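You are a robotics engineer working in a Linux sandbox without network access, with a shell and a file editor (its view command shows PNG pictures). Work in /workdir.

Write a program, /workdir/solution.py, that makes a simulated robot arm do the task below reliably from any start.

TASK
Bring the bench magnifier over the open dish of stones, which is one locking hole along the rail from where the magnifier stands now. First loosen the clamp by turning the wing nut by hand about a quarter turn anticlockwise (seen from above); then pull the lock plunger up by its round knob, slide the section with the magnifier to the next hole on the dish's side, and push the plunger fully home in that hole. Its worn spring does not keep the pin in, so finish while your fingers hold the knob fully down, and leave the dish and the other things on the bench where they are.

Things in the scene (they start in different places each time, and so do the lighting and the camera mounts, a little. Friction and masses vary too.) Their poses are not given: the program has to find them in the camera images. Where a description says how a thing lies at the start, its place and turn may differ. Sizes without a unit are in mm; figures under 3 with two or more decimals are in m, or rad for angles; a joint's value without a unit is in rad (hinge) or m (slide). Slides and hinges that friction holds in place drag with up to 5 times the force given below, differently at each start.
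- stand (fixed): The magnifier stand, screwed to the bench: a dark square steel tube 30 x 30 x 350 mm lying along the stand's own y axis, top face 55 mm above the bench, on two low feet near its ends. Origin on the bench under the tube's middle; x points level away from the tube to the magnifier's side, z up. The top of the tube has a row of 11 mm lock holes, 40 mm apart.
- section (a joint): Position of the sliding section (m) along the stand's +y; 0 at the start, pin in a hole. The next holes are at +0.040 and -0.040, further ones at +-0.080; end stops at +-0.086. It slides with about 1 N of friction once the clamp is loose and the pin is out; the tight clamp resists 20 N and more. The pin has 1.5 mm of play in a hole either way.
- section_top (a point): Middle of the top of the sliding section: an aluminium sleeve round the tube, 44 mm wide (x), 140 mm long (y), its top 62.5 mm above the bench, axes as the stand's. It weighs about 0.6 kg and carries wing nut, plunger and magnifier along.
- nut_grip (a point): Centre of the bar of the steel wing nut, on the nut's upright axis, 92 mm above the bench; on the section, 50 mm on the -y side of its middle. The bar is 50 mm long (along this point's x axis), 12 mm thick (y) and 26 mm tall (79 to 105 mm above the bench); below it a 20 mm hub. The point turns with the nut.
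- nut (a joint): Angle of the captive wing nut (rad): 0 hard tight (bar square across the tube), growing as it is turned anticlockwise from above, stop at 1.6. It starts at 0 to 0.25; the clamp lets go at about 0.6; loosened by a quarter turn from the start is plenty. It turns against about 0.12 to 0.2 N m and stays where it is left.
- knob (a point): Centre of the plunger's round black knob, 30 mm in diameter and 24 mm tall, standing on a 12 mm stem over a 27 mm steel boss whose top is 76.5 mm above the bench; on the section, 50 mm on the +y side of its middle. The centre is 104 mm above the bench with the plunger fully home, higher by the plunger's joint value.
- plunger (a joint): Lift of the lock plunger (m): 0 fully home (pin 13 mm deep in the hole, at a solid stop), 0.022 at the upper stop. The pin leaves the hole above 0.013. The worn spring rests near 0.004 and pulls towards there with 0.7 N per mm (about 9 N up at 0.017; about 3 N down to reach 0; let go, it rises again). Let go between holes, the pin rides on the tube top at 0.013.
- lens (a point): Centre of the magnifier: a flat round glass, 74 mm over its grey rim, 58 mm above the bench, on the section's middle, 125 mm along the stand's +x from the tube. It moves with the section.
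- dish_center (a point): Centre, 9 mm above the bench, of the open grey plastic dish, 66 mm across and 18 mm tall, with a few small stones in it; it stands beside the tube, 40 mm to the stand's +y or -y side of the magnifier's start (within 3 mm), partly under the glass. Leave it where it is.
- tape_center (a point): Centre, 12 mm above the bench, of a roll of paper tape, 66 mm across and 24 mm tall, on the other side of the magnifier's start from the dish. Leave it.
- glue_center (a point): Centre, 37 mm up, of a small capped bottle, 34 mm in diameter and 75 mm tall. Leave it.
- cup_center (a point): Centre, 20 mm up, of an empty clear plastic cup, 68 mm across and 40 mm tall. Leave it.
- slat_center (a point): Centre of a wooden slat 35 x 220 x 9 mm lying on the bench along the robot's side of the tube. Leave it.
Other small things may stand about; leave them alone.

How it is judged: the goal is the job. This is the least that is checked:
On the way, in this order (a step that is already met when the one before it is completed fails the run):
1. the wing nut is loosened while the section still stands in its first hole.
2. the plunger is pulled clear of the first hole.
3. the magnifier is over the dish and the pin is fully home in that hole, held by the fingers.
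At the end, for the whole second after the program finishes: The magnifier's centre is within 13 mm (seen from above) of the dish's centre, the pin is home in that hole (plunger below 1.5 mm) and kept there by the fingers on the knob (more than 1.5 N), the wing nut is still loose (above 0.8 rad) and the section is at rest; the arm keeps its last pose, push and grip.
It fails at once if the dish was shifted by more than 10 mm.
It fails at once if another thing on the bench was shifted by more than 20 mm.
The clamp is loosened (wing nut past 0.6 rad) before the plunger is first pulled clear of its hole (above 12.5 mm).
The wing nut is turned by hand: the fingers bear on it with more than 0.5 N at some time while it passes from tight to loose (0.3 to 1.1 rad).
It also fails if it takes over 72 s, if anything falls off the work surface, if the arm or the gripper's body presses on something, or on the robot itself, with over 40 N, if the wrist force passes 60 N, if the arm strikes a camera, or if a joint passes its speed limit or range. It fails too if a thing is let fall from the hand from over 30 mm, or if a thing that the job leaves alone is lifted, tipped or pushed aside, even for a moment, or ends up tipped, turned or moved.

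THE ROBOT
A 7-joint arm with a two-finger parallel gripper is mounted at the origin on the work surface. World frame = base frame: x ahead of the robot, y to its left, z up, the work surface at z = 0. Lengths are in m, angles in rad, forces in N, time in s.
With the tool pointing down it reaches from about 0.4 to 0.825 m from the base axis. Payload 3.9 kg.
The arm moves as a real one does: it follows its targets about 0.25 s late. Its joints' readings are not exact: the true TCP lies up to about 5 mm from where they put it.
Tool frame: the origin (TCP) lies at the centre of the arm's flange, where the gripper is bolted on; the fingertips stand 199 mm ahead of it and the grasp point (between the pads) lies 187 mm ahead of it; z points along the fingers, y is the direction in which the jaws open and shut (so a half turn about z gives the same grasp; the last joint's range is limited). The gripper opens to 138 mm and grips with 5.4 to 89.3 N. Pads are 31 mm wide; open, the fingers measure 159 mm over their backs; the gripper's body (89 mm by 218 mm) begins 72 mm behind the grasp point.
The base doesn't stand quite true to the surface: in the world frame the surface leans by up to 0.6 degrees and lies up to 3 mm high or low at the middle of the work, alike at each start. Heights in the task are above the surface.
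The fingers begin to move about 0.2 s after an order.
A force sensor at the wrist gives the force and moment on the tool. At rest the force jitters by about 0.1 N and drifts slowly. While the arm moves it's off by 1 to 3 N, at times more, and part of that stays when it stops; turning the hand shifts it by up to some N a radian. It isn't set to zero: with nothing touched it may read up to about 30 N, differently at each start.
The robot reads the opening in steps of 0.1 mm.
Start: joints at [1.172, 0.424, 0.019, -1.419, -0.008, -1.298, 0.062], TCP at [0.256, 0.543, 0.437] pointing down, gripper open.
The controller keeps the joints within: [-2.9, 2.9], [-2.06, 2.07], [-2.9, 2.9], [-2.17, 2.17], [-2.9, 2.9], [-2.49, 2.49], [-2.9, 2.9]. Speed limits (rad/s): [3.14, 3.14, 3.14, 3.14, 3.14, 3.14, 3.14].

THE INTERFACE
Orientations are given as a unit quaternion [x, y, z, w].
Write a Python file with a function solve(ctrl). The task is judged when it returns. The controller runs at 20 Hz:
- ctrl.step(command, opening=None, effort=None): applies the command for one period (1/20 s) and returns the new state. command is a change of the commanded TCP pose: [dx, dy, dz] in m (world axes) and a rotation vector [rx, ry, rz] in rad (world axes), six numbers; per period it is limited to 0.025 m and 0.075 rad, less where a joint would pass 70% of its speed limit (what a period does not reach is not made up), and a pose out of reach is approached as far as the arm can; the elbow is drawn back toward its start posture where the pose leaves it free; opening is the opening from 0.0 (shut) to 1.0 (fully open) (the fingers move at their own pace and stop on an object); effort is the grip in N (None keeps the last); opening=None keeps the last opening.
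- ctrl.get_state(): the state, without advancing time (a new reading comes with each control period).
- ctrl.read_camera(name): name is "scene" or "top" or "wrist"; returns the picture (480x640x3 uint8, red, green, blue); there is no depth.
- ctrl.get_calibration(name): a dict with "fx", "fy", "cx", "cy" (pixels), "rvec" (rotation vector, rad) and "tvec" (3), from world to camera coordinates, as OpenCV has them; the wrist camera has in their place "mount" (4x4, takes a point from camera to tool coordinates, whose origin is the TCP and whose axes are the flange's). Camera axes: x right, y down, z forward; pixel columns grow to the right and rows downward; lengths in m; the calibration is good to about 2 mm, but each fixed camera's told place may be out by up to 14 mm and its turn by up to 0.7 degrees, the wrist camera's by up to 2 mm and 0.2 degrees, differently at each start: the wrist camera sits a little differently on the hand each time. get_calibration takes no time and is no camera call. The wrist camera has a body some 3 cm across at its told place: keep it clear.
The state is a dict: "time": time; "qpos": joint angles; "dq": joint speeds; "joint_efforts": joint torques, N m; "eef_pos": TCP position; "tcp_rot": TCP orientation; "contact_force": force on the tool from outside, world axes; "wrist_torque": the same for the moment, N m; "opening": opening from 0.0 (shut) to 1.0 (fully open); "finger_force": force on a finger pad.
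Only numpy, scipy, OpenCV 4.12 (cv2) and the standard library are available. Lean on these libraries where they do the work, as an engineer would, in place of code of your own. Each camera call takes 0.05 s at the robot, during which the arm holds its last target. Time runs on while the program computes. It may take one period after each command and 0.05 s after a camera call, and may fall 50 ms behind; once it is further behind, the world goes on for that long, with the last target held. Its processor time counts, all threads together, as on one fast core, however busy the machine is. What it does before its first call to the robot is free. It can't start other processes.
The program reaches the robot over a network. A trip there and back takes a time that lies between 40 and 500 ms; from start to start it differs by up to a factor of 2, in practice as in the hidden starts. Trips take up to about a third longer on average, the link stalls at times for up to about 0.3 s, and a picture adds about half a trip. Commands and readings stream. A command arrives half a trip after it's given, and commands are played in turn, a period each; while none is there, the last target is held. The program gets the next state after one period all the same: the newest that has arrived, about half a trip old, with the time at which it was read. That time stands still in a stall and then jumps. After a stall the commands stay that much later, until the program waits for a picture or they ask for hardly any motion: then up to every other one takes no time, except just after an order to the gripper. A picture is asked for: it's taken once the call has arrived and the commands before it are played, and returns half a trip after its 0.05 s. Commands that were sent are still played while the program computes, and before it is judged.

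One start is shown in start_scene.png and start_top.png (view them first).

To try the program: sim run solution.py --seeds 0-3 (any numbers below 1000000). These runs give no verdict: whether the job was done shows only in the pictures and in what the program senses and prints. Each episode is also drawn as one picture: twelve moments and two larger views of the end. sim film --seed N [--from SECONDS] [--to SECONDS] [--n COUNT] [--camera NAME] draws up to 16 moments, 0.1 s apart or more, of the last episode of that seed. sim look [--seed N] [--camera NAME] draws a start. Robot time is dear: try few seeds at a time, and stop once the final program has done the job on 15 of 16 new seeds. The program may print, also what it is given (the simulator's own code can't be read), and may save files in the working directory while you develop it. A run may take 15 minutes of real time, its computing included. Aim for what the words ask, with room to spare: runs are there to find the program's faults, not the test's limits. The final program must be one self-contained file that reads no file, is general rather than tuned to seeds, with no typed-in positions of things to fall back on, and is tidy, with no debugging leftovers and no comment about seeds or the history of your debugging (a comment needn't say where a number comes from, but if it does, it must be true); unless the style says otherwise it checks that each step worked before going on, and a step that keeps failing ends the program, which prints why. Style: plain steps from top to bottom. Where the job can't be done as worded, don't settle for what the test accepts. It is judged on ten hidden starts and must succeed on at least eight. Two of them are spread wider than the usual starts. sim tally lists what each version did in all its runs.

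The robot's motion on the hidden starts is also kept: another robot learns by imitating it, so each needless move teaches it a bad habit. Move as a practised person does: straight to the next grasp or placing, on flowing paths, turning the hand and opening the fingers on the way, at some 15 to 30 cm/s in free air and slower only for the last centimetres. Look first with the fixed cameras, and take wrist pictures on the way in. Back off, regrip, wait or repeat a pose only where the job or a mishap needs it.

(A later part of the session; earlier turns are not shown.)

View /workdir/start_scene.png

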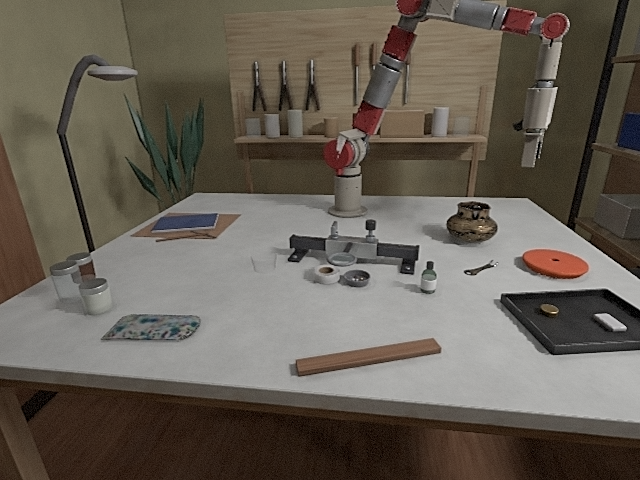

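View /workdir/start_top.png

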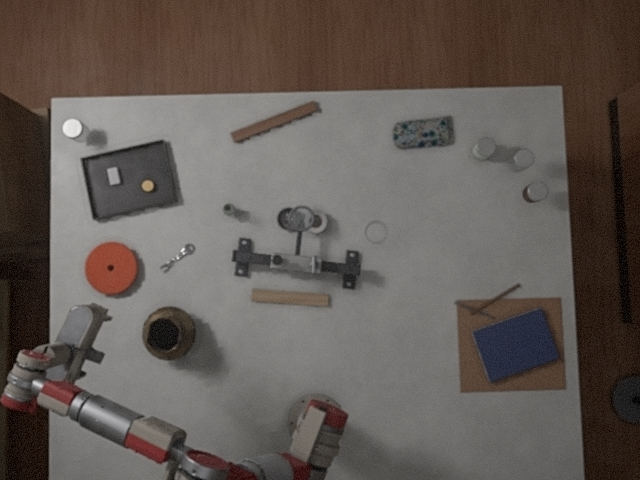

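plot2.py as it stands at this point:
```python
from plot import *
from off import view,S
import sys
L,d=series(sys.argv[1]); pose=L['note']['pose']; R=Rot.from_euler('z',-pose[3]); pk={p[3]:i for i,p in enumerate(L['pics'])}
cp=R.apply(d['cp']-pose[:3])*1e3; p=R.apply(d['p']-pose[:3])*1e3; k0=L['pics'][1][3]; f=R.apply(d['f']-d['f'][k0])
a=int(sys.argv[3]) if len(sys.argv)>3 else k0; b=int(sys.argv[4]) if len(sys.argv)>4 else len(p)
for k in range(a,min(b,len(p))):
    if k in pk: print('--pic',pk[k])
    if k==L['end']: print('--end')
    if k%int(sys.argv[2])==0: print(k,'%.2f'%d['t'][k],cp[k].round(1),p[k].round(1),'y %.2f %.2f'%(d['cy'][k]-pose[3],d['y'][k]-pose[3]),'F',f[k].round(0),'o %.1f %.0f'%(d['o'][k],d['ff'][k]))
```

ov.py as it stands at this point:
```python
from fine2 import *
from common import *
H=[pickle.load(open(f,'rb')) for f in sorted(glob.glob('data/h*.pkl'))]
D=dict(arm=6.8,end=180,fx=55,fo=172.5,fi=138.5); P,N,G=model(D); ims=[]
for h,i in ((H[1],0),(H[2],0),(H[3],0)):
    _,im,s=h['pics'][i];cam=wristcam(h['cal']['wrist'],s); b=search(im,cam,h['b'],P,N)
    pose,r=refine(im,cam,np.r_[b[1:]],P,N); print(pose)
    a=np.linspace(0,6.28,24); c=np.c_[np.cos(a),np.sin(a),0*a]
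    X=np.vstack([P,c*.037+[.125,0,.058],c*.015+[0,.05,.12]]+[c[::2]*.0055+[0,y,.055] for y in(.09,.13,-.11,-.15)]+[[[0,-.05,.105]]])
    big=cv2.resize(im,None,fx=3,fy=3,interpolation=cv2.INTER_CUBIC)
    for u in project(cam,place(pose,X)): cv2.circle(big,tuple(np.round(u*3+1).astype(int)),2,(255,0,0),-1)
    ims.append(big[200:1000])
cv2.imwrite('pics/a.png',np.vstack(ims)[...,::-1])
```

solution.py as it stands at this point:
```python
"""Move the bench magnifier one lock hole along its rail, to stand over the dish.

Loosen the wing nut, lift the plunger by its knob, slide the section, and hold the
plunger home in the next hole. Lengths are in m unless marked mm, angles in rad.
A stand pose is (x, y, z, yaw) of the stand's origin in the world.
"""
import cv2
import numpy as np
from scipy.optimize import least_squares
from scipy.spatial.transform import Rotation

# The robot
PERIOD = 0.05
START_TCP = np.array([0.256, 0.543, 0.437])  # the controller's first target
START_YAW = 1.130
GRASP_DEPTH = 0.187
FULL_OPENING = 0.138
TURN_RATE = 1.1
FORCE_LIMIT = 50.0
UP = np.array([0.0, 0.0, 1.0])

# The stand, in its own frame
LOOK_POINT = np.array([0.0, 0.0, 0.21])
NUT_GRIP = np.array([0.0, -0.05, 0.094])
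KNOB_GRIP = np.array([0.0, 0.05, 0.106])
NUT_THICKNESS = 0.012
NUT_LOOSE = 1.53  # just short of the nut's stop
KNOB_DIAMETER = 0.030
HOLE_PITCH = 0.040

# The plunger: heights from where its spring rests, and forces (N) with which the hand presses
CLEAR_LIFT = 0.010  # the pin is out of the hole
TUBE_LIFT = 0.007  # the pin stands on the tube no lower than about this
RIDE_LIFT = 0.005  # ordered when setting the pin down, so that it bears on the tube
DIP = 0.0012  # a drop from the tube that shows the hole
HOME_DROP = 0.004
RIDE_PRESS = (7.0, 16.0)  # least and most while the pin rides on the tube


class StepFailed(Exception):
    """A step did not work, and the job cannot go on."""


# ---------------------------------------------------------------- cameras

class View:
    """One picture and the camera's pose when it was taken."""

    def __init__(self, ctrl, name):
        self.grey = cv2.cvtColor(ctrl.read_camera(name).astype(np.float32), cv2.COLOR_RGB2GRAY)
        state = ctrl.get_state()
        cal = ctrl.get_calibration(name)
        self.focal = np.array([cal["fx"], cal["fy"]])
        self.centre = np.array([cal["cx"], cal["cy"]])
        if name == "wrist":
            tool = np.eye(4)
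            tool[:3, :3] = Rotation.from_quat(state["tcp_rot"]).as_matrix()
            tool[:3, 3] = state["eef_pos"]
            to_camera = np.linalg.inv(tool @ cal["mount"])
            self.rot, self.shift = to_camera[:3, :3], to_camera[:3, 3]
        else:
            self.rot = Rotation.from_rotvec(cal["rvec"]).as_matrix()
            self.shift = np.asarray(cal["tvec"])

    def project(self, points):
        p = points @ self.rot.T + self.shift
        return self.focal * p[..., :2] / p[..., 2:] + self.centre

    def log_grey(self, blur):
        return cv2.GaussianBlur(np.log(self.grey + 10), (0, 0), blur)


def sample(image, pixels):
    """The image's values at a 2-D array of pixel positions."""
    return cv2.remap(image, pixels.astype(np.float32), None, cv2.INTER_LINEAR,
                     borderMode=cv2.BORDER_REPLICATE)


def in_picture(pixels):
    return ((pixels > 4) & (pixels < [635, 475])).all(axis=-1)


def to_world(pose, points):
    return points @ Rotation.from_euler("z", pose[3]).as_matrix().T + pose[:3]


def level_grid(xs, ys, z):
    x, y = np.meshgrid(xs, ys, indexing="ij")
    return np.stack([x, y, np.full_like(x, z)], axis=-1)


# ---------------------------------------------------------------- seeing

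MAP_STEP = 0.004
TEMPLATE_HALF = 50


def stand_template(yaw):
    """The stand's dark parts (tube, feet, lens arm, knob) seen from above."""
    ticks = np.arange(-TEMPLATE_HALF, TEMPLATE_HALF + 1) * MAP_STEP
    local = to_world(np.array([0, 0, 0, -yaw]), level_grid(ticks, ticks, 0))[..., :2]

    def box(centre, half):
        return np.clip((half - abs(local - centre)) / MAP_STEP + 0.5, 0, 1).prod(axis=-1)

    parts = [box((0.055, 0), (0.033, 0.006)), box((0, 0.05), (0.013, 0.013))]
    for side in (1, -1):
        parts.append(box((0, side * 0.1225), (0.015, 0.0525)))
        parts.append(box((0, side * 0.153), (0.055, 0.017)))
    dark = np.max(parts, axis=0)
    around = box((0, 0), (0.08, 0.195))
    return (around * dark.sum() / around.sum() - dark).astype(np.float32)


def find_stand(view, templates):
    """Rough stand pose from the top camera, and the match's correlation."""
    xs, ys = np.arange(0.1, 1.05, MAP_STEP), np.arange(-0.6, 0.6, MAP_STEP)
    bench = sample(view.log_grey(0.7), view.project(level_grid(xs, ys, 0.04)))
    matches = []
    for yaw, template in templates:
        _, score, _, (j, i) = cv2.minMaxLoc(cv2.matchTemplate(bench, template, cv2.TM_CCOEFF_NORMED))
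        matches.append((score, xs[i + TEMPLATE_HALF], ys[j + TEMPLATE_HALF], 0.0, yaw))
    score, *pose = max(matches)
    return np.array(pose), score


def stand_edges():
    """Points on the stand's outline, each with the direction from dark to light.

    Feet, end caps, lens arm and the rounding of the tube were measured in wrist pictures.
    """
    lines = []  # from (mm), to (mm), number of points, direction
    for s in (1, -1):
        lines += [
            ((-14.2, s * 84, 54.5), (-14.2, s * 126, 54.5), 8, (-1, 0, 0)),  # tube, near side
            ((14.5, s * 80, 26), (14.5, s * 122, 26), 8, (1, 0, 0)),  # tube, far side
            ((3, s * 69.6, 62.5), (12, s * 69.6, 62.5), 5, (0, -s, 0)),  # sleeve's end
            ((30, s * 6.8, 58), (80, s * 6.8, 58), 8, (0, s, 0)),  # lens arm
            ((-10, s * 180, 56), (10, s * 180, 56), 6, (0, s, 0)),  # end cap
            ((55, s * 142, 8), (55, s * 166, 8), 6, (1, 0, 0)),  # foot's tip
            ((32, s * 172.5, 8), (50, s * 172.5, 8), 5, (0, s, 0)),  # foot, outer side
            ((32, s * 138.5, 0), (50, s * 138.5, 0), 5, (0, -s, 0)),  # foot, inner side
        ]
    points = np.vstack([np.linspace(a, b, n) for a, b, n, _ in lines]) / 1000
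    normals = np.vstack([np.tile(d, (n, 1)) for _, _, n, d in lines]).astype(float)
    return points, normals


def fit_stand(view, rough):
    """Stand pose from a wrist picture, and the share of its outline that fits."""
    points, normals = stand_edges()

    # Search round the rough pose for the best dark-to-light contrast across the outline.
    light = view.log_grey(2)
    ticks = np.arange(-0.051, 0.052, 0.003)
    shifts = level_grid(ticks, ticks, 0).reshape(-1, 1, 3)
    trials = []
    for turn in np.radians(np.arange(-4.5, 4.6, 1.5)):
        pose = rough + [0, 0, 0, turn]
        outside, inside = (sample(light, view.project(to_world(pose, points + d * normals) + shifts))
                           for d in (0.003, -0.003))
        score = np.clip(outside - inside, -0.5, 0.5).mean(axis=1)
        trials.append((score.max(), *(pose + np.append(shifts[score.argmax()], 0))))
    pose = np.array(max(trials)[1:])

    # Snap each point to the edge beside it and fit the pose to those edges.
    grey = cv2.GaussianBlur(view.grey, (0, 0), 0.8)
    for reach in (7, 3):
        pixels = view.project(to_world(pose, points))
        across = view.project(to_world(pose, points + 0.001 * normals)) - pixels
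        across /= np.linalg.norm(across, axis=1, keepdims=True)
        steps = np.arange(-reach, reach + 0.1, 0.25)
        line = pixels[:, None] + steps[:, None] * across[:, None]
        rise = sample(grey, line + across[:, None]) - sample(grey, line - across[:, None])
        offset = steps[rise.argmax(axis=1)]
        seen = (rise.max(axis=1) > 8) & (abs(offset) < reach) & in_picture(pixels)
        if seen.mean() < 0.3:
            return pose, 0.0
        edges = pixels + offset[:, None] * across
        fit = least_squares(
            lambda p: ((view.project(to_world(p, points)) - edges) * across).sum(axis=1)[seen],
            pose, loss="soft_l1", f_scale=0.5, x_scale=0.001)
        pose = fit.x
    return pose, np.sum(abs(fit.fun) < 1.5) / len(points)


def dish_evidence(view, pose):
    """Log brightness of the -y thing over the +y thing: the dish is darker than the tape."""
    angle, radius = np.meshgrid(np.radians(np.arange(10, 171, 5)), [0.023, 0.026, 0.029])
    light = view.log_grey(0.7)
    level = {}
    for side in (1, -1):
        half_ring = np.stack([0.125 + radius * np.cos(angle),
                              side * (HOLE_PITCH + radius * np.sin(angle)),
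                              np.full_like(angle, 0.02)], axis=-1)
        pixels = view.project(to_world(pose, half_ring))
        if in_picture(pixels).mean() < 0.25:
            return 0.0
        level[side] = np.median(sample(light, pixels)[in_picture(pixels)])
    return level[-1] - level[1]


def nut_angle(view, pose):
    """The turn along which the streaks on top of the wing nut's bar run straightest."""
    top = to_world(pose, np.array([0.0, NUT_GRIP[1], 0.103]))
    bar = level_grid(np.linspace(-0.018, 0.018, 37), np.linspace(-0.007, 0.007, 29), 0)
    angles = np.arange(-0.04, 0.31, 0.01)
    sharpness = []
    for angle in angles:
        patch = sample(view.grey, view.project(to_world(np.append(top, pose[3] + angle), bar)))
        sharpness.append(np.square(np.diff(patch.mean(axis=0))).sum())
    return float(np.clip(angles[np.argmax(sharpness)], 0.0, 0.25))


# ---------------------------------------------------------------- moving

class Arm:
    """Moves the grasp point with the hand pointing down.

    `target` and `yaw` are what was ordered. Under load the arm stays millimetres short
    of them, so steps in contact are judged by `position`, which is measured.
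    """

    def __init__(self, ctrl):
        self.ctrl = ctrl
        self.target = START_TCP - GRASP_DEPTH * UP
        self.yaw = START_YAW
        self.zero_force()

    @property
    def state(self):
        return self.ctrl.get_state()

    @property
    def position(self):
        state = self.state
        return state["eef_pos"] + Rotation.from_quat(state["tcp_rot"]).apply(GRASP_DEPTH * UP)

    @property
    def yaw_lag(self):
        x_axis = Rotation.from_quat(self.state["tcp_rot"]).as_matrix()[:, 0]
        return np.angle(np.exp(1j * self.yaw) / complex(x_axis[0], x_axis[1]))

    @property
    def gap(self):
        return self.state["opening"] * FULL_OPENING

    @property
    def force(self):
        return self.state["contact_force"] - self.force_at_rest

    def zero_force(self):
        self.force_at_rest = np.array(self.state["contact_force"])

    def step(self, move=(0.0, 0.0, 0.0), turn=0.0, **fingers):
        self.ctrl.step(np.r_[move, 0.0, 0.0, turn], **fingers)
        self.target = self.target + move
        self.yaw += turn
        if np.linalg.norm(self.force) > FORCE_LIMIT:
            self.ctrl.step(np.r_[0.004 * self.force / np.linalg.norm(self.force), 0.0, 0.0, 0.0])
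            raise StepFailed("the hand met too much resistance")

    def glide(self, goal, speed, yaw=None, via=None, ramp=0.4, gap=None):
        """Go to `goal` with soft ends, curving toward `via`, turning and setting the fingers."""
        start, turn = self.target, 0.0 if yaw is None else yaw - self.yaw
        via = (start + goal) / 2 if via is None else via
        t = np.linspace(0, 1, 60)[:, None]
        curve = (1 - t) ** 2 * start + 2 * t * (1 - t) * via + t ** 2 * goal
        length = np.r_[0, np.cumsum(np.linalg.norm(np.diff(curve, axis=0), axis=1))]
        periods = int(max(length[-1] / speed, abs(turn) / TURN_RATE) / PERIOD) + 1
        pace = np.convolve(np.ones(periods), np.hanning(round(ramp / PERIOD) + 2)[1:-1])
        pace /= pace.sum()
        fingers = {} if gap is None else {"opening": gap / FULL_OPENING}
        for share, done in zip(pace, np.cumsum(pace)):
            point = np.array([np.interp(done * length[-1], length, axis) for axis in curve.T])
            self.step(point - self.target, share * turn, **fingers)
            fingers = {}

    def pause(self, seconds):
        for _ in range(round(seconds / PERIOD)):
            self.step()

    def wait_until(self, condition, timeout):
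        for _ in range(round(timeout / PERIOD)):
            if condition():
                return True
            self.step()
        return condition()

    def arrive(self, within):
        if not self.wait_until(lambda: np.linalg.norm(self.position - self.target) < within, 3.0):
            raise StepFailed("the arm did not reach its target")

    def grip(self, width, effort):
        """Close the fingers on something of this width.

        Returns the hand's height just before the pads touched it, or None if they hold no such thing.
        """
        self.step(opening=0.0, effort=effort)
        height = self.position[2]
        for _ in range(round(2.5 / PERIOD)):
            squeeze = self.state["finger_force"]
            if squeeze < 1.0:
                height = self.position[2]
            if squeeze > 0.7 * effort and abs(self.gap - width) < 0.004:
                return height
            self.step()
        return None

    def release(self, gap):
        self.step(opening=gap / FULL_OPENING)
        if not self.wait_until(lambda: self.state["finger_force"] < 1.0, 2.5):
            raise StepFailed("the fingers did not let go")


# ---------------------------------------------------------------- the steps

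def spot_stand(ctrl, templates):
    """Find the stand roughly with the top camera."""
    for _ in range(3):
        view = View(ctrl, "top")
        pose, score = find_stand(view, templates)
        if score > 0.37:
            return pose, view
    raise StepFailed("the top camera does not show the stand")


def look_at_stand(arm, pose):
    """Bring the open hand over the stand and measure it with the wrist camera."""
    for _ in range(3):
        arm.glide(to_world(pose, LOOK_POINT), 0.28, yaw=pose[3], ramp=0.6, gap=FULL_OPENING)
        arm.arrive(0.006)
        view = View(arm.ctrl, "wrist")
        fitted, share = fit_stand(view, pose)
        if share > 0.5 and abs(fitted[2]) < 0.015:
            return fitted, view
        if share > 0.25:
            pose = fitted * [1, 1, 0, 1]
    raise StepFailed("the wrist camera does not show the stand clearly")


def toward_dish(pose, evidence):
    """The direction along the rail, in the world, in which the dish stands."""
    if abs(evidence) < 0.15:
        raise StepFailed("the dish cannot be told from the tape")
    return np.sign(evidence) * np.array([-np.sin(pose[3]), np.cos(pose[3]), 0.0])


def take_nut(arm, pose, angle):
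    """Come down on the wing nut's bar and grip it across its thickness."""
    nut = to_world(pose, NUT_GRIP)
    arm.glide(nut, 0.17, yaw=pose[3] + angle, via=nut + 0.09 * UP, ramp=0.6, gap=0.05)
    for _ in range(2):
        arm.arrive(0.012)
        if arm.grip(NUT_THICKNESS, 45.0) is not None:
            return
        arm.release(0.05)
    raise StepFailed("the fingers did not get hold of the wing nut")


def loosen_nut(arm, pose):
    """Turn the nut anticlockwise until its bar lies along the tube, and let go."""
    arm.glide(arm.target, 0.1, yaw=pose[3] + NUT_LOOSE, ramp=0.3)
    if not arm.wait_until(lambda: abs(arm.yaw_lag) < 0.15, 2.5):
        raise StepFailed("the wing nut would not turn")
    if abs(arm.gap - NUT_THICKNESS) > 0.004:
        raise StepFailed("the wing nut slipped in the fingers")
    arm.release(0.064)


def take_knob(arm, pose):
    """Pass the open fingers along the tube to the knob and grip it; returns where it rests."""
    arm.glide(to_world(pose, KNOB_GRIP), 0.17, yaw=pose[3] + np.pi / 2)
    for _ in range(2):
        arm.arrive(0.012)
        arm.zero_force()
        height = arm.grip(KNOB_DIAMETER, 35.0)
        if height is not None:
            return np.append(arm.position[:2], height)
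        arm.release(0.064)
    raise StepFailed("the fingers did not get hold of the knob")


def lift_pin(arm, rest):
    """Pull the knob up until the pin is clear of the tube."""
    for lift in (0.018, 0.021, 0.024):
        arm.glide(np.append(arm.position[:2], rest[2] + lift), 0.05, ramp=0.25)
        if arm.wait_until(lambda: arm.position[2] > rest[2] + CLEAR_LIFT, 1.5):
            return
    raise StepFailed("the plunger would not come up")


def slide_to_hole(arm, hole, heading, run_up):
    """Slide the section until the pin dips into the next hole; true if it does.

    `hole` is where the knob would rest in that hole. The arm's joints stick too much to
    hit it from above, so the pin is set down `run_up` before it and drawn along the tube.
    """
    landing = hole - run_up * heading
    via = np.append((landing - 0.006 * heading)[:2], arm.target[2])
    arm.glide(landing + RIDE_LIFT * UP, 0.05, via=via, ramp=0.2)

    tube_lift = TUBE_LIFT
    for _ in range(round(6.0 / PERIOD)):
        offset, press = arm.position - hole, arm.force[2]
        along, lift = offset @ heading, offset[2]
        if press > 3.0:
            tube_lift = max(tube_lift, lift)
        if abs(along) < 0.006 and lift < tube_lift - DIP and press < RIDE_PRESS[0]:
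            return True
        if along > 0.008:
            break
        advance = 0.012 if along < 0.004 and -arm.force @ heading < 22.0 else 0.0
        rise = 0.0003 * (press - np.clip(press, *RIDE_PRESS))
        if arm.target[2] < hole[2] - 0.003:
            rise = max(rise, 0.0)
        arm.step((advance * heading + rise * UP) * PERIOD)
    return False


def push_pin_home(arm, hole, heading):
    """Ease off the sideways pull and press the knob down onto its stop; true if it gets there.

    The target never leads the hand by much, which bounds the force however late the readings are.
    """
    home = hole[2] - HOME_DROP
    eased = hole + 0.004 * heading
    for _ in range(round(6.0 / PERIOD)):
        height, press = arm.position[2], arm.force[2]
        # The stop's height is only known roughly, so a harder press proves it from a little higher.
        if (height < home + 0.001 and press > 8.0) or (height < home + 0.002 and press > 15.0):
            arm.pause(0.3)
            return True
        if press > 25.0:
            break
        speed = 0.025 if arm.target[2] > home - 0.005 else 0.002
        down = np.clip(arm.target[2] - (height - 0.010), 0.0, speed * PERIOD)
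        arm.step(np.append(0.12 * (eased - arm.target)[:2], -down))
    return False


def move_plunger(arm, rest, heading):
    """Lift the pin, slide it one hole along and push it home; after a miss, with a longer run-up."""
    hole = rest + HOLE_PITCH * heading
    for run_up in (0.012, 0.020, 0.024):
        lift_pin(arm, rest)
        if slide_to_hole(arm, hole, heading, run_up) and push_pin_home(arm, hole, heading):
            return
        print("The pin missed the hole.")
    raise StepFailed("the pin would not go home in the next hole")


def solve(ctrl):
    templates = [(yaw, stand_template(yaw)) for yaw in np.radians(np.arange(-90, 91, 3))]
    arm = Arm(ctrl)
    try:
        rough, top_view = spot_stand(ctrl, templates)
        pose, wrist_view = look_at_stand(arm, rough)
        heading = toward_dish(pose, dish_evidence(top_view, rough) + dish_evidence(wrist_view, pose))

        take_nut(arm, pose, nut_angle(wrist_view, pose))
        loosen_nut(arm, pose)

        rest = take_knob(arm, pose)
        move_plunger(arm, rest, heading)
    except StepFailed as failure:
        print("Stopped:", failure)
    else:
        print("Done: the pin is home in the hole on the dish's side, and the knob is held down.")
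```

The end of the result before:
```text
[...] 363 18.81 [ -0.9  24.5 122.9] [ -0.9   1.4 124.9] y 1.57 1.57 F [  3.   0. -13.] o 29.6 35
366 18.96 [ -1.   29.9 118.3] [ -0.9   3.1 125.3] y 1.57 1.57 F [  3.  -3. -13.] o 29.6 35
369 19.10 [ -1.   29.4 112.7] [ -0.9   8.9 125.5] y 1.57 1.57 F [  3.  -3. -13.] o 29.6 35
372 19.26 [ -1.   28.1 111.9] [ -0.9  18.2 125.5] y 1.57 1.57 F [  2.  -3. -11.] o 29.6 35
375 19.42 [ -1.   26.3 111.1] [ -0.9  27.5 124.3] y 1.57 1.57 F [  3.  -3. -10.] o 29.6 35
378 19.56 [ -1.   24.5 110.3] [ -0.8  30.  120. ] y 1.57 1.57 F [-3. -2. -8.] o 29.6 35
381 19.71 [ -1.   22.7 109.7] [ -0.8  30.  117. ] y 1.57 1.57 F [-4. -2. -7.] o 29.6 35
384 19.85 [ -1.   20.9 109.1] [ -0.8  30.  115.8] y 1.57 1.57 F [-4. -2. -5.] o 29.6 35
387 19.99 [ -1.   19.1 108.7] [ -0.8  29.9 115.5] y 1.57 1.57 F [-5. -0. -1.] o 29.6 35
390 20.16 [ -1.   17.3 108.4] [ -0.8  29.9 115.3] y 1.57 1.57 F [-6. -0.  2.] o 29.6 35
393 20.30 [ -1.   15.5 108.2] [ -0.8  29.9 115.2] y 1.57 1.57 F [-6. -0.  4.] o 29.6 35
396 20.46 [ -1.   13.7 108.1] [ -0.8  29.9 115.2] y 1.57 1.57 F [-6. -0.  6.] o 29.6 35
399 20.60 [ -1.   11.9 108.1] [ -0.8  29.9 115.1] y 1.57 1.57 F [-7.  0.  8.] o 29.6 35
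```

```bash
cd /workdir; python3 - <<'E'
s=open('solution.py').read()
a=s.index('    tube_lift = TUBE_LIFT\n'); b=s.index('def push_pin_home')
s=s[:a]+'''    tube_lift, landed = TUBE_LIFT, False
    for _ in range(round(7.0 / PERIOD)):
        offset, press = arm.position - hole, arm.force[2]
        along, lift = offset @ heading, offset[2]
        landed = landed or press > 0.0 or lift < TUBE_LIFT + 0.001
        if press > 3.0:
            tube_lift = max(tube_lift, lift)
        if abs(along) < 0.006 and lift < tube_lift - DIP and press < RIDE_PRESS[0]:
            return True
        if along > 0.008:
            break

        advance = 0.012
        if along > 0.003:
            advance = -0.012  # on the hole's far lip
        elif not landed and (arm.target - hole) @ heading > -0.007:
            advance = 0.0  # too near the hole with the pin still in the air
        elif arm.force @ heading < -22.0:
            advance = 0.0  # pulling hard enough already
        rise = 0.0003 * (press - np.clip(press, *RIDE_PRESS))
        if arm.target[2] < hole[2] - 0.005:
            rise = max(rise, 0.0)
        arm.step((advance * heading + rise * UP) * PERIOD)
    return False


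'''+s[b:]
open('solution.py','w').write(s)
E
(cat solution.py logwrap.py; echo 'WALLS=False') > dev.py; sim run dev.py --seeds 303,201 > out.txt; python3 summ.py out.txt;  python3 plot2.py $(grep -o 'log r[0-9]*' out.txt | cut -c5- | sed -n 1p) 4 210 330; python3 plot2.py $(grep -o 'log r[0-9]*' out.txt | cut -c5- | sed -n 2p) 4 210 330
```

```text
seed 303 Done T18.2 peak 16.81 pics 2 r0.53 yaw-az -4 sc 0.67 0.72 off 14 ev -0.8 -0.7 | nut 0.13->1.52 F19 | knob [-1.  -0.7  1.7] lift 17.5 land 35 ride F5 | end dy -42.1 dz -4.2 -4.2 Fz 9..10 drift 0.02 miss 0 q4 -1.84 q7 -1.46
seed 201 Done T15.7 peak 35.43 pics 2 r0.46 yaw-az -20 sc 0.68 0.64 off 6 ev 0.8 0.6 | nut 0.16->1.50 F22 | knob [-1.2 -0.6  0.1] lift 18.2 land 28 ride F39 | end dy 42.6 dz -4.1 -4.1 Fz 15..17 drift 0.02 miss 0 q4 -2.05 q7 -1.21
212 11.27 [ -1.   26.1 118.9] [ -0.9  47.4 125.1] y 1.57 1.57 F [  2.   6. -13.] o 29.6 35
216 11.46 [ -1.   21.4 112.7] [ -0.9  38.3 125.1] y 1.57 1.57 F [  2.   6. -12.] o 29.6 35
220 11.66 [ -1.   19.5 111.6] [ -0.9  28.3 123.7] y 1.57 1.57 F [ -2.   5. -11.] o 29.6 35
224 11.82 [ -1.   17.1 110.6] [ -0.9  23.5 121.4] y 1.57 1.57 F [-2.  5. -9.] o 29.6 35
228 12.05 [ -1.   15.9 109.7] [ -0.8  20.3 119.2] y 1.57 1.57 F [-3.  5. -8.] o 29.6 35
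232 12.27 [ -1.   15.9 108.9] [ -0.8  17.6 118. ] y 1.57 1.57 F [-3.  5. -7.] o 29.6 35
236 12.44 [ -1.   15.9 108.1] [ -0.8  16.3 117.3] y 1.57 1.57 F [-3.  5. -6.] o 29.6 35
240 12.66 [ -1.   15.9 107.3] [ -0.8  15.  116.4] y 1.57 1.57 F [-3.  5. -6.] o 29.6 35
244 12.87 [ -1.   15.9 106.6] [ -0.8  14.2 115.7] y 1.57 1.57 F [-4.  5. -5.] o 29.6 35
248 13.06 [ -1.   15.3 105.9] [ -0.8  14.1 115.3] y 1.57 1.57 F [-5.  5. -3.] o 29.6 35
252 13.27 [ -1.   12.9 105.4] [ -0.8  14.1 115.1] y 1.57 1.57 F [-5.  5. -0.] o 29.6 35
256 13.45 [ -1.   10.5 105. ] [ -0.8  13.  114.5] y 1.57 1.57 F [-5.  4. -2.] o 29.6 35
260 13.62 [ -1.    8.1 104.4] [ -0.8  11.8 113.5] y 1.57 1.57 F [-4.  4. -4.] o 29.6 35
264 13.85 [ -1.    6.5 103.1] [ -0.8  10.9 113. ] y 1.57 1.57 F [-4.  5. -4.] o 29.6 35
268 14.07 [ -1.    6.  102.6] [ -0.8   8.4 112.4] y 1.57 1.57 F [-4.  5. -3.] o 29.6 35
272 14.26 [ -1.    5.7 101.8] [ -0.8   7.4 111.5] y 1.57 1.57 F [-4.  6. -2.] o 29.6 35
276 14.46 [ -1.    5.5 101. ] [ -0.8   7.4 110.8] y 1.57 1.57 F [-5.  7. -1.] o 29.6 35
280 14.66 [ -1.    5.4 100.3] [ -0.8   7.3 110.1] y 1.57 1.57 F [-5.  7. -1.] o 29.6 35
284 14.83 [-1.   5.4 99.6] [ -0.8   7.3 109.5] y 1.57 1.57 F [-5.  8. -0.] o 29.6 35
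288 15.06 [-1.   5.3 98.9] [ -0.8   7.2 108.8] y 1.57 1.57 F [-5.  9.  1.] o 29.6 35
292 15.26 [-1.   5.3 98.3] [ -0.8   7.2 108.1] y 1.57 1.57 F [-6.  9.  1.] o 29.6 35
296 15.46 [-1.   5.3 97.9] [ -0.8   7.2 107.5] y 1.57 1.57 F [-6.  9.  2.] o 29.6 35
300 15.67 [-1.   5.3 97.5] [ -0.8   7.2 107. ] y 1.57 1.57 F [-6.  9.  2.] o 29.6 35
304 15.86 [-1.   5.3 97.1] [ -0.8   7.2 106.6] y 1.57 1.57 F [-6.  9.  2.] o 29.6 35
308 16.07 [-1.   5.3 96.7] [ -0.8   7.2 106.2] y 1.57 1.57 F [-6.  9.  3.] o 29.6 35
312 16.25 [-1.   5.3 96.3] [ -0.8   7.2 105.9] y 1.57 1.57 F [-6.  9.  3.] o 29.6 35
316 16.47 [-1.   5.3 95.9] [ -0.8   7.2 105.5] y 1.57 1.57 F [-6.  9.  3.] o 29.6 35
320 16.67 [-1.   5.3 95.5] [ -0.8   7.2 105.2] y 1.57 1.57 F [-6. 10.  3.] o 29.6 35
324 16.86 [-1.   5.3 95.1] [ -0.8   7.2 104.9] y 1.57 1.57 F [-6. 10.  4.] o 29.6 35
328 17.06 [-1.   5.3 94.7] [ -0.8   7.2 104.5] y 1.57 1.57 F [-7.  9.  4.] o 29.6 35
212 11.38 [ -1.2  55.2 124. ] [ -1.1  49.3 121.6] y 1.57 1.57 F [ -1.   2. -11.] o 29.6 35
216 11.57 [ -1.2  64.4 122.2] [ -1.1  49.3 123.3] y 1.57 1.57 F [ -1.   2. -13.] o 29.6 35
220 11.78 [ -1.2  72.5 117.7] [ -1.1  49.3 124.2] y 1.57 1.57 F [  1.   0. -15.] o 29.6 35
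224 11.95 [ -1.2  77.3 111.5] [ -1.1  49.3 124.3] y 1.57 1.57 F [  0.  -1. -25.] o 29.6 35
228 12.18 [ -1.2  79.2 109.9] [ -1.2  60.2 124.2] y 1.57 1.57 F [ -0.  -2. -14.] o 29.6 35
232 12.38 [ -1.2  81.6 108.9] [ -1.3  70.1 119. ] y 1.57 1.57 F [-2. -2. -9.] o 29.6 35
236 12.57 [ -1.2  82.8 108. ] [ -1.4  77.1 114.1] y 1.57 1.57 F [-3. -2. -5.] o 29.6 35
240 12.78 [ -1.2  85.2 107.8] [ -1.4  78.3 113.4] y 1.57 1.57 F [-8. -6. 13.] o 29.6 35
244 12.97 [ -1.2  87.6 107.9] [ -1.4  78.4 113.2] y 1.57 1.57 F [-12.  -7.  20.] o 29.6 35
248 13.17 [ -1.2  90.  108.2] [ -1.4  78.7 113.1] y 1.57 1.57 F [-12.  -8.  23.] o 29.6 35
252 13.38 [ -1.2  92.4 108.8] [ -1.3  78.7 113. ] y 1.57 1.57 F [-17. -10.  28.] o 29.6 35
256 13.58 [ -1.2  94.8 109.7] [ -1.3  79.  113. ] y 1.57 1.57 F [-18. -12.  30.] o 29.6 35
260 13.78 [ -1.2  97.2 110.5] [ -1.3  79.1 113. ] y 1.57 1.57 F [-19. -13.  28.] o 29.6 35
264 13.97 [ -1.2  99.6 111.3] [ -1.5  85.5 111.8] y 1.57 1.57 F [-10.  -2.  -5.] o 29.6 35
268 14.18 [ -1.2  97.1 106.3] [ -1.7  92.1 109.9] y 1.57 1.57 F [-5. -6. -5.] o 29.6 35
272 14.35 [ -1.2  95.6 101.3] [ -1.6  92.1 110. ] y 1.57 1.57 F [-6. -7. -5.] o 29.6 35
276 14.58 [ -1.2  94.7 100. ] [ -1.6  92.1 110. ] y 1.57 1.57 F [-8. -7. -0.] o 29.6 35
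280 14.78 [-1.2 94.2 98.7] [ -1.6  92.1 108.1] y 1.57 1.57 F [-10.  -7.   2.] o 29.6 35
284 14.98 [-1.2 93.9 97. ] [ -1.5  92.1 105.5] y 1.57 1.57 F [-15.  -8.   5.] o 29.6 35
288 15.18 [-1.2 93.7 96.6] [ -1.5  92.  104. ] y 1.57 1.57 F [-14.  -8.   5.] o 29.6 35
292 15.38 [-1.2 93.6 96.2] [ -1.6  92.  102.5] y 1.57 1.57 F [-14.  -8.   6.] o 29.6 35
296 15.59 [-1.2 93.5 96.1] [ -1.5  92.  102. ] y 1.57 1.57 F [-15.  -9.  13.] o 29.6 35
--end
300 15.78 [-1.2 93.5 96.1] [ -1.5  92.  102. ] y 1.57 1.57 F [-16.  -9.  16.] o 29.6 35
304 15.98 [-1.2 93.5 96.1] [ -1.6  92.  102. ] y 1.57 1.57 F [-15.  -9.  15.] o 29.6 35
308 16.18 [-1.2 93.5 96.1] [ -1.6  92.  102. ] y 1.57 1.57 F [-15.  -9.  16.] o 29.6 35
312 16.38 [-1.2 93.5 96.1] [ -1.6  92.  102. ] y 1.57 1.57 F [-15.  -8.  16.] o 29.6 35
316 16.59 [-1.2 93.5 96.1] [ -1.5  92.  102. ] y 1.57 1.57 F [-15.  -8.  16.] o 29.6 35
320 16.79 [-1.2 93.5 96.1] [ -1.6  92.  102. ] y 1.57 1.57 F [-15.  -8.  16.] o 29.6 35
324 16.98 [-1.2 93.5 96.1] [ -1.6  92.  102. ] y 1.57 1.57 F [-15.  -8.  16.] o 29.6 35
328 17.18 [-1.2 93.5 96.1] [ -1.6  92.  102. ] y 1.57 1.57 F [-15.  -8.  17.] o 29.6 35
```

```bash
cd /workdir; python3 - <<'E'
s=open('solution.py').read()
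s=s.replace("RIDE_LIFT = 0.005","RIDE_LIFT = 0.006").replace("arm.target[2] < hole[2] - 0.005","arm.target[2] < hole[2] - 0.008")
s=s.replace('''    The target never leads the hand by much, which bounds the force however late the readings are.
''','''    The target may lead the hand only by a short, slowly growing way, which bounds the force
    although the readings come late.
''')
s=s.replace('''    for _ in range(round(6.0 / PERIOD)):
        height, press''','''    for lead in np.linspace(0.010, 0.022, round(6.0 / PERIOD)):
        height, press''')
s=s.replace('''        speed = 0.025 if arm.target[2] > home - 0.005 else 0.002
        down = np.clip(arm.target[2] - (height - 0.010), 0.0, speed * PERIOD)
''','''        if arm.target[2] > home - 0.004:
            speed = 0.025
        else:
            speed = 0.005 if height > home + 0.002 else 0.002
        down = np.clip(arm.target[2] - (height - lead), 0.0, speed * PERIOD)
''')
open('solution.py','w').write(s)
E
: > final.txt; for r in 400-403 404-407 408-411 412-415; do sim run solution.py --seeds $r > b.txt; cat b.txt >> final.txt; [ $(grep -c Done b.txt) = 4 ] && ! grep -q missed b.txt || break; done; grep -v -e printed -e drawn final.txt | sed 's/(forces.*limit)//' | cut -c1-70
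cat > mont.py <<'E'
import re,cv2,numpy as np
fs=re.findall(r'seed (\d+) drawn, picture: (\S+)',open('final.txt').read()); T=[]
for s,f in fs:
    im=cv2.imread(f); t=np.hstack([cv2.resize(im[675:,:600],(320,240)),cv2.resize(im[780:960,780:1020],(320,240),interpolation=cv2.INTER_CUBIC)]); cv2.putText(t,s,(5,20),0,.7,(0,0,255),2); T.append(t)
while len(T)%3: T.append(T[0]*0)
cv2.imwrite('pics/a.png',np.vstack([np.hstack(T[i:i+3]) for i in range(0,len(T),3)]))
E
python3 mont.py
```

View /workdir/pics/a.png

```text
seed 400: ran (17.44 s, 0.14 s of it while the program computed)
  peaks : {'wrist_N': 23.3, 'joint_speed': 0.31}
    Done: the pin is home in the hole on the dish's side, and the knob
seed 401: ran (16.96 s, 0.17 s of it while the program computed)
  peaks : {'wrist_N': 28.41, 'joint_speed': 0.32}
    Done: the pin is home in the hole on the dish's side, and the knob
seed 402: ran (16.12 s, 0.25 s of it while the program computed)
  peaks : {'wrist_N': 35.03, 'joint_speed': 0.32}
    Done: the pin is home in the hole on the dish's side, and the knob
seed 403: ran (16.82 s, 0.16 s of it while the program computed)
  peaks : {'wrist_N': 18.78, 'joint_speed': 0.3}
    Done: the pin is home in the hole on the dish's side, and the knob
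4 run
seed 404: ran (16.81 s, 0.23 s of it while the program computed)
  peaks : {'wrist_N': 27.72, 'joint_speed': 0.31}
    Done: the pin is home in the hole on the dish's side, and the knob
seed 405: ran (18.18 s, 0.17 s of it while the program computed)
  peaks : {'wrist_N': 26.81, 'joint_speed': 0.32}
    Done: the pin is home in the hole on the dish's side, and the knob
seed 406: ran (16.62 s, 0.24 s of it while the program computed)
  peaks : {'wrist_N': 25.07, 'joint_speed': 0.31}
    Done: the pin is home in the hole on the dish's side, and the knob
seed 407: ran (18.58 s, 0.18 s of it while the program computed)
  peaks : {'wrist_N': 33.71, 'joint_speed': 0.32}
    Done: the pin is home in the hole on the dish's side, and the knob
4 run
seed 408: ran (16.25 s, 0.31 s of it while the program computed)
  peaks : {'wrist_N': 22.52, 'joint_speed': 0.32}
    Done: the pin is home in the hole on the dish's side, and the knob
seed 409: ran (16.94 s, 0.3 s of it while the program computed)
  peaks : {'wrist_N': 21.49, 'joint_speed': 0.32}
    Done: the pin is home in the hole on the dish's side, and the knob
seed 410: ran (16.49 s, 0.26 s of it while the program computed)
  peaks : {'wrist_N': 24.51, 'joint_speed': 0.32}
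    Done: the pin is home in the hole on the dish's side, and the knob
seed 411: ran (16.8 s, 0.21 s of it while the program computed)
  peaks : {'wrist_N': 14.71, 'joint_speed': 0.31}
    Done: the pin is home in the hole on the dish's side, and the knob
4 run
seed 412: ran (16.4 s, 0.15 s of it while the program computed)
  peaks : {'wrist_N': 30.04, 'joint_speed': 0.31}
    Done: the pin is home in the hole on the dish's side, and the knob
seed 413: ran (16.02 s, 0.13 s of it while the program computed)
  peaks : {'wrist_N': 29.76, 'joint_speed': 0.31}
    Done: the pin is home in the hole on the dish's side, and the knob
seed 414: ran (17.32 s, 0.21 s of it while the program computed)
  peaks : {'wrist_N': 23.51, 'joint_speed': 0.4}
    Done: the pin is home in the hole on the dish's side, and the knob
seed 415: ran (20.21 s, 0.28 s of it while the program computed)
  peaks : {'wrist_N': 21.26, 'joint_speed': 0.31}
    Done: the pin is home in the hole on the dish's side, and the knob
4 run
```

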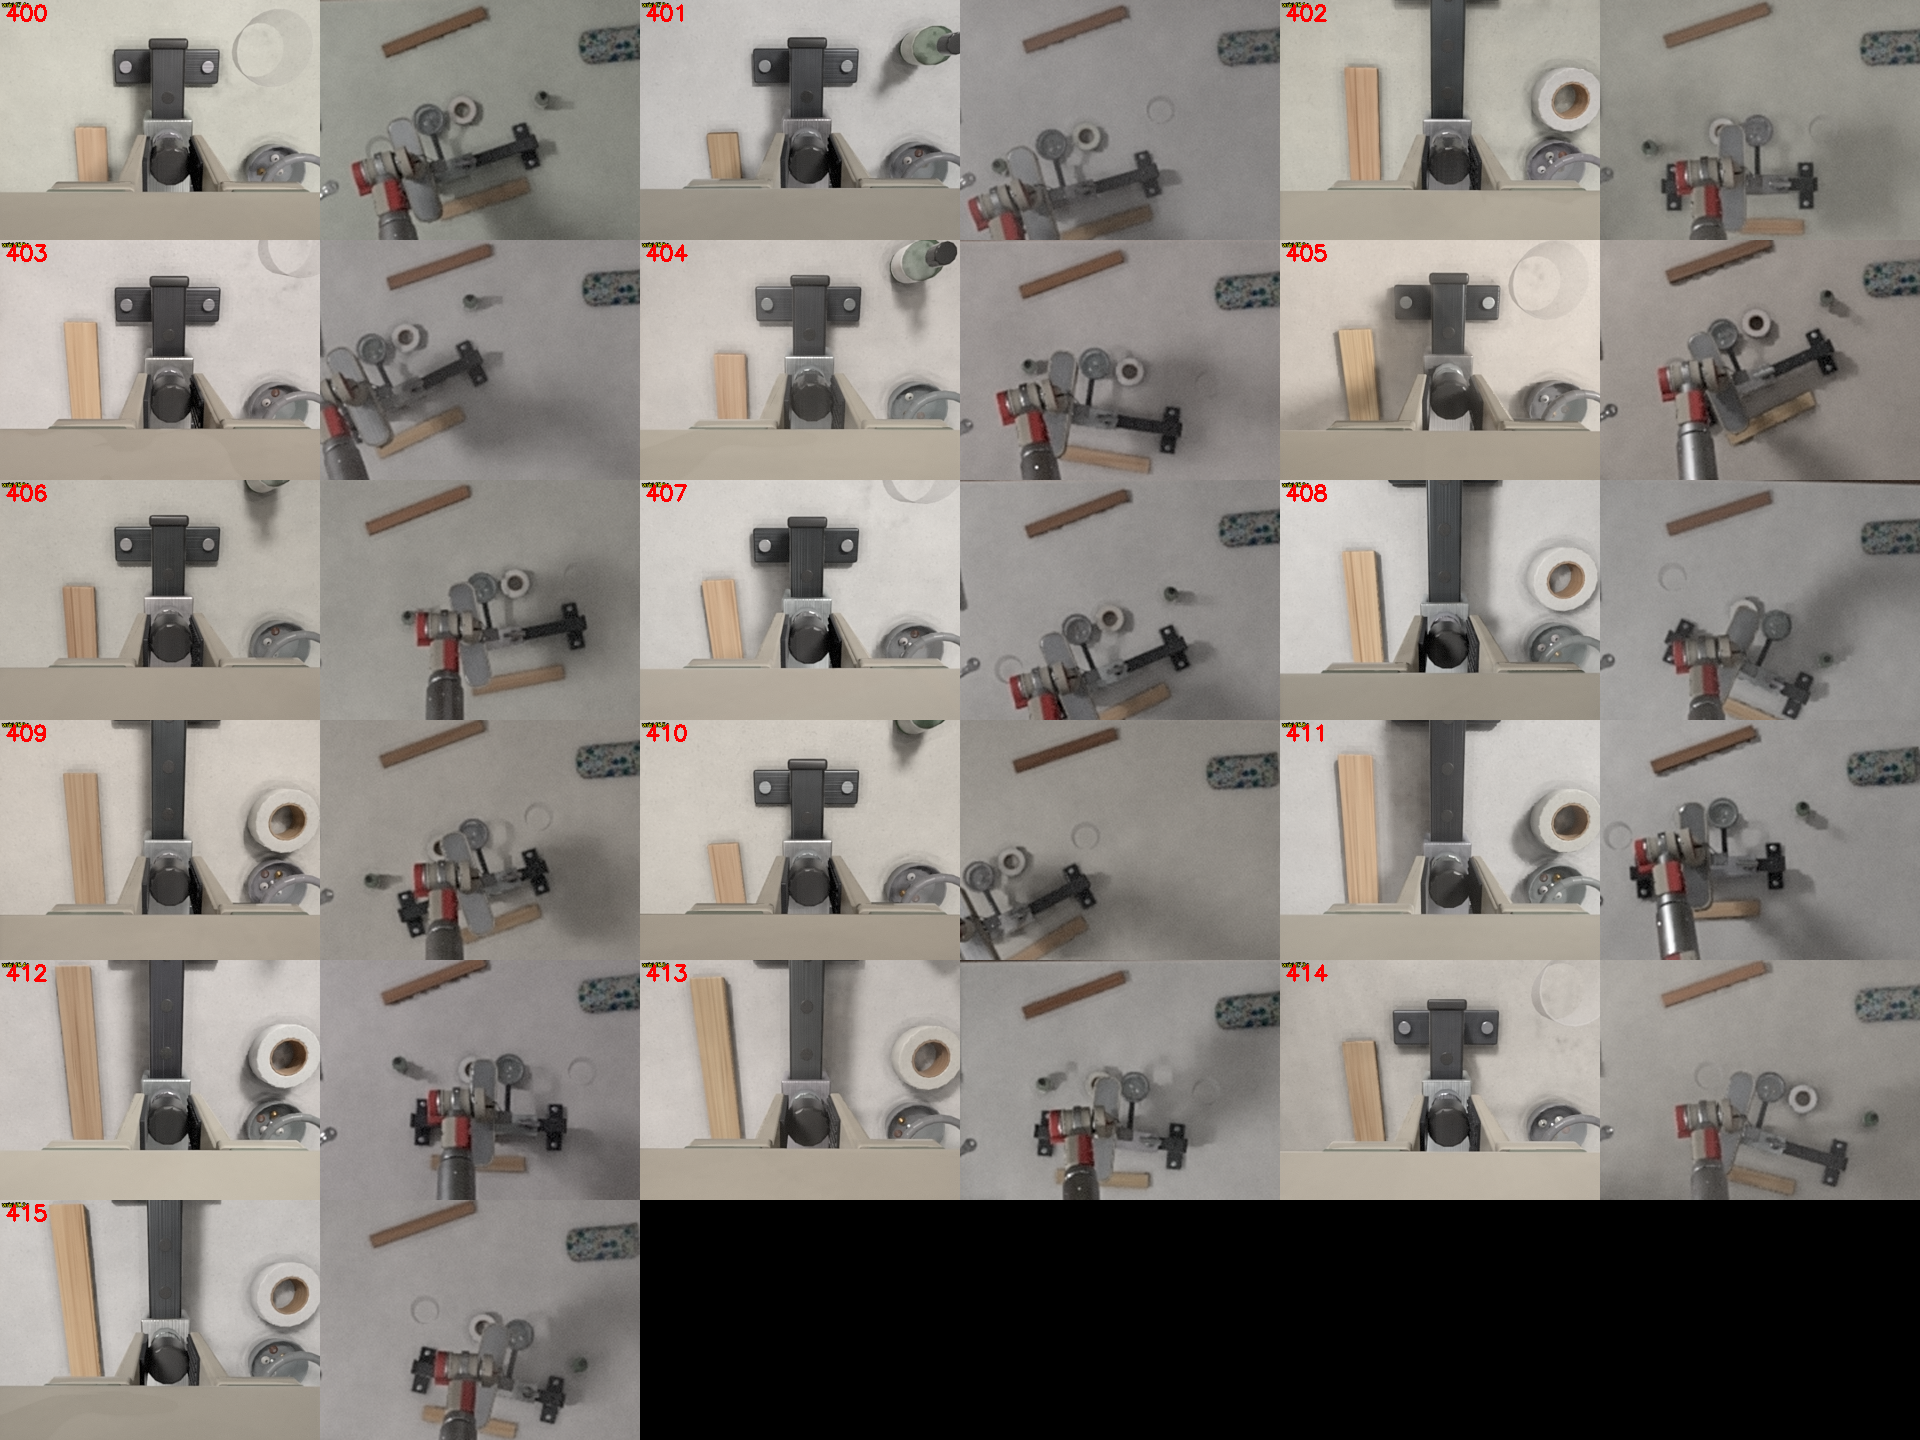

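```bash
cd /workdir; sim tally; grep -n -i -E 'print|seed|open\(|import|debug' solution.py; sed -n '/^def slide_to_hole/,/^def move_plunger/p' solution.py; mkdir -p dev_files; mv probe*.py coarse.py fine*.py ov.py hole.py exp.py v1.py dev.py logwrap.py plot*.py off.py summ.py mont.py common.py *.txt data dev_files/; rm -rf __pycache__; ls
```

```text
versions 1-1: 8 runs
version 2, probe2.py: 4 runs, on seeds 0-2,6; peak wrist force 4 N, highest fall 0 mm, largest shift of a thing to be left alone 0 mm
version 3, exp.py: 2 runs, on seeds 0,2; peak wrist force 53 N, highest fall 0 mm, largest shift of a thing to be left alone 0 mm
version 4, dev.py: 3 runs, on seeds 1,5,7; peak wrist force 52 N, highest fall 0 mm, largest shift of a thing to be left alone 0 mm
version 5, dev.py: 3 runs, on seeds 1,5,7; peak wrist force 29 N, highest fall 0 mm, largest shift of a thing to be left alone 0 mm
version 6, dev.py: 5 runs, on seeds 0,2,6,10-11; peak wrist force 31 N, highest fall 0 mm, largest shift of a thing to be left alone 0 mm
version 7, dev.py: 5 runs, on seeds 6,100,114,132,204; peak wrist force 33 N, highest fall 0 mm, largest shift of a thing to be left alone 0 mm
version 8, dev.py: 1 runs, on seeds 101; peak wrist force 27 N, highest fall 0 mm, largest shift of a thing to be left alone 0 mm
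version 9, solution.py: 8 runs, on seeds 200-207; peak wrist force 37 N, highest fall 0 mm, largest shift of a thing to be left alone 0 mm
version 10, dev.py: 2 runs, on seeds 204,303; peak wrist force 25 N, highest fall 0 mm, largest shift of a thing to be left alone 0 mm
version 11, solution.py: 4 runs, on seeds 300-303; peak wrist force 28 N, highest fall 0 mm, largest shift of a thing to be left alone 0 mm
version 12, dev.py: 2 runs, on seeds 201,303; peak wrist force 35 N, highest fall 0 mm, largest shift of a thing to be left alone 0 mm
version 13, solution.py as it stands: 16 runs, on seeds 400-415; peak wrist force 35 N, highest fall 0 mm, largest shift of a thing to be left alone 0 mm
7:import cv2
8:import numpy as np
9:from scipy.optimize import least_squares
10:from scipy.spatial.transform import Rotation
461:        print("The pin missed the hole.")
479:        print("Stopped:", failure)
481:        print("Done: the pin is home in the hole on the dish's side, and the knob is held down.")
def slide_to_hole(arm, hole, heading, run_up):
    """Slide the section until the pin dips into the next hole; true if it does.

    `hole` is where the knob would rest in that hole. The arm's joints stick too much to
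    hit it from above, so the pin is set down `run_up` before it and drawn along the tube.
    """
    landing = hole - run_up * heading
    via = np.append((landing - 0.006 * heading)[:2], arm.target[2])
    arm.glide(landing + RIDE_LIFT * UP, 0.05, via=via, ramp=0.2)

    tube_lift, landed = TUBE_LIFT, False
    for _ in range(round(7.0 / PERIOD)):
        offset, press = arm.position - hole, arm.force[2]
        along, lift = offset @ heading, offset[2]
        landed = landed or press > 0.0 or lift < TUBE_LIFT + 0.001
        if press > 3.0:
            tube_lift = max(tube_lift, lift)
        if abs(along) < 0.006 and lift < tube_lift - DIP and press < RIDE_PRESS[0]:
            return True
        if along > 0.008:
            break

        advance = 0.012
        if along > 0.003:
            advance = -0.012  # on the hole's far lip
        elif not landed and (arm.target - hole) @ heading > -0.007:
            advance = 0.0  # too near the hole with the pin still in the air
        elif arm.force @ heading < -22.0:
            advance = 0.0  # pulling hard enough already
        rise = 0.0003 * (press - np.clip(press, *RIDE_PRESS))
        if arm.target[2] < hole[2] - 0.008:
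            rise = max(rise, 0.0)
        arm.step((advance * heading + rise * UP) * PERIOD)
    return False


def push_pin_home(arm, hole, heading):
    """Ease off the sideways pull and press the knob down onto its stop; true if it gets there.

    The target may lead the hand only by a short, slowly growing way, which bounds the force
    although the readings come late.
    """
    home = hole[2] - HOME_DROP
    eased = hole + 0.004 * heading
    for lead in np.linspace(0.010, 0.022, round(6.0 / PERIOD)):
        height, press = arm.position[2], arm.force[2]
        # The stop's height is only known roughly, so a harder press proves it from a little higher.
        if (height < home + 0.001 and press > 8.0) or (height < home + 0.002 and press > 15.0):
            arm.pause(0.3)
            return True
        if press > 25.0:
            break
        if arm.target[2] > home - 0.004:
            speed = 0.025
        else:
            speed = 0.005 if height > home + 0.002 else 0.002
        down = np.clip(arm.target[2] - (height - lead), 0.0, speed * PERIOD)
        arm.step(np.append(0.12 * (eased - arm.target)[:2], -down))
    return False


def move_plunger(arm, rest, heading):
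dev_files
pics
solution.py
start_scene.png
start_top.png
```

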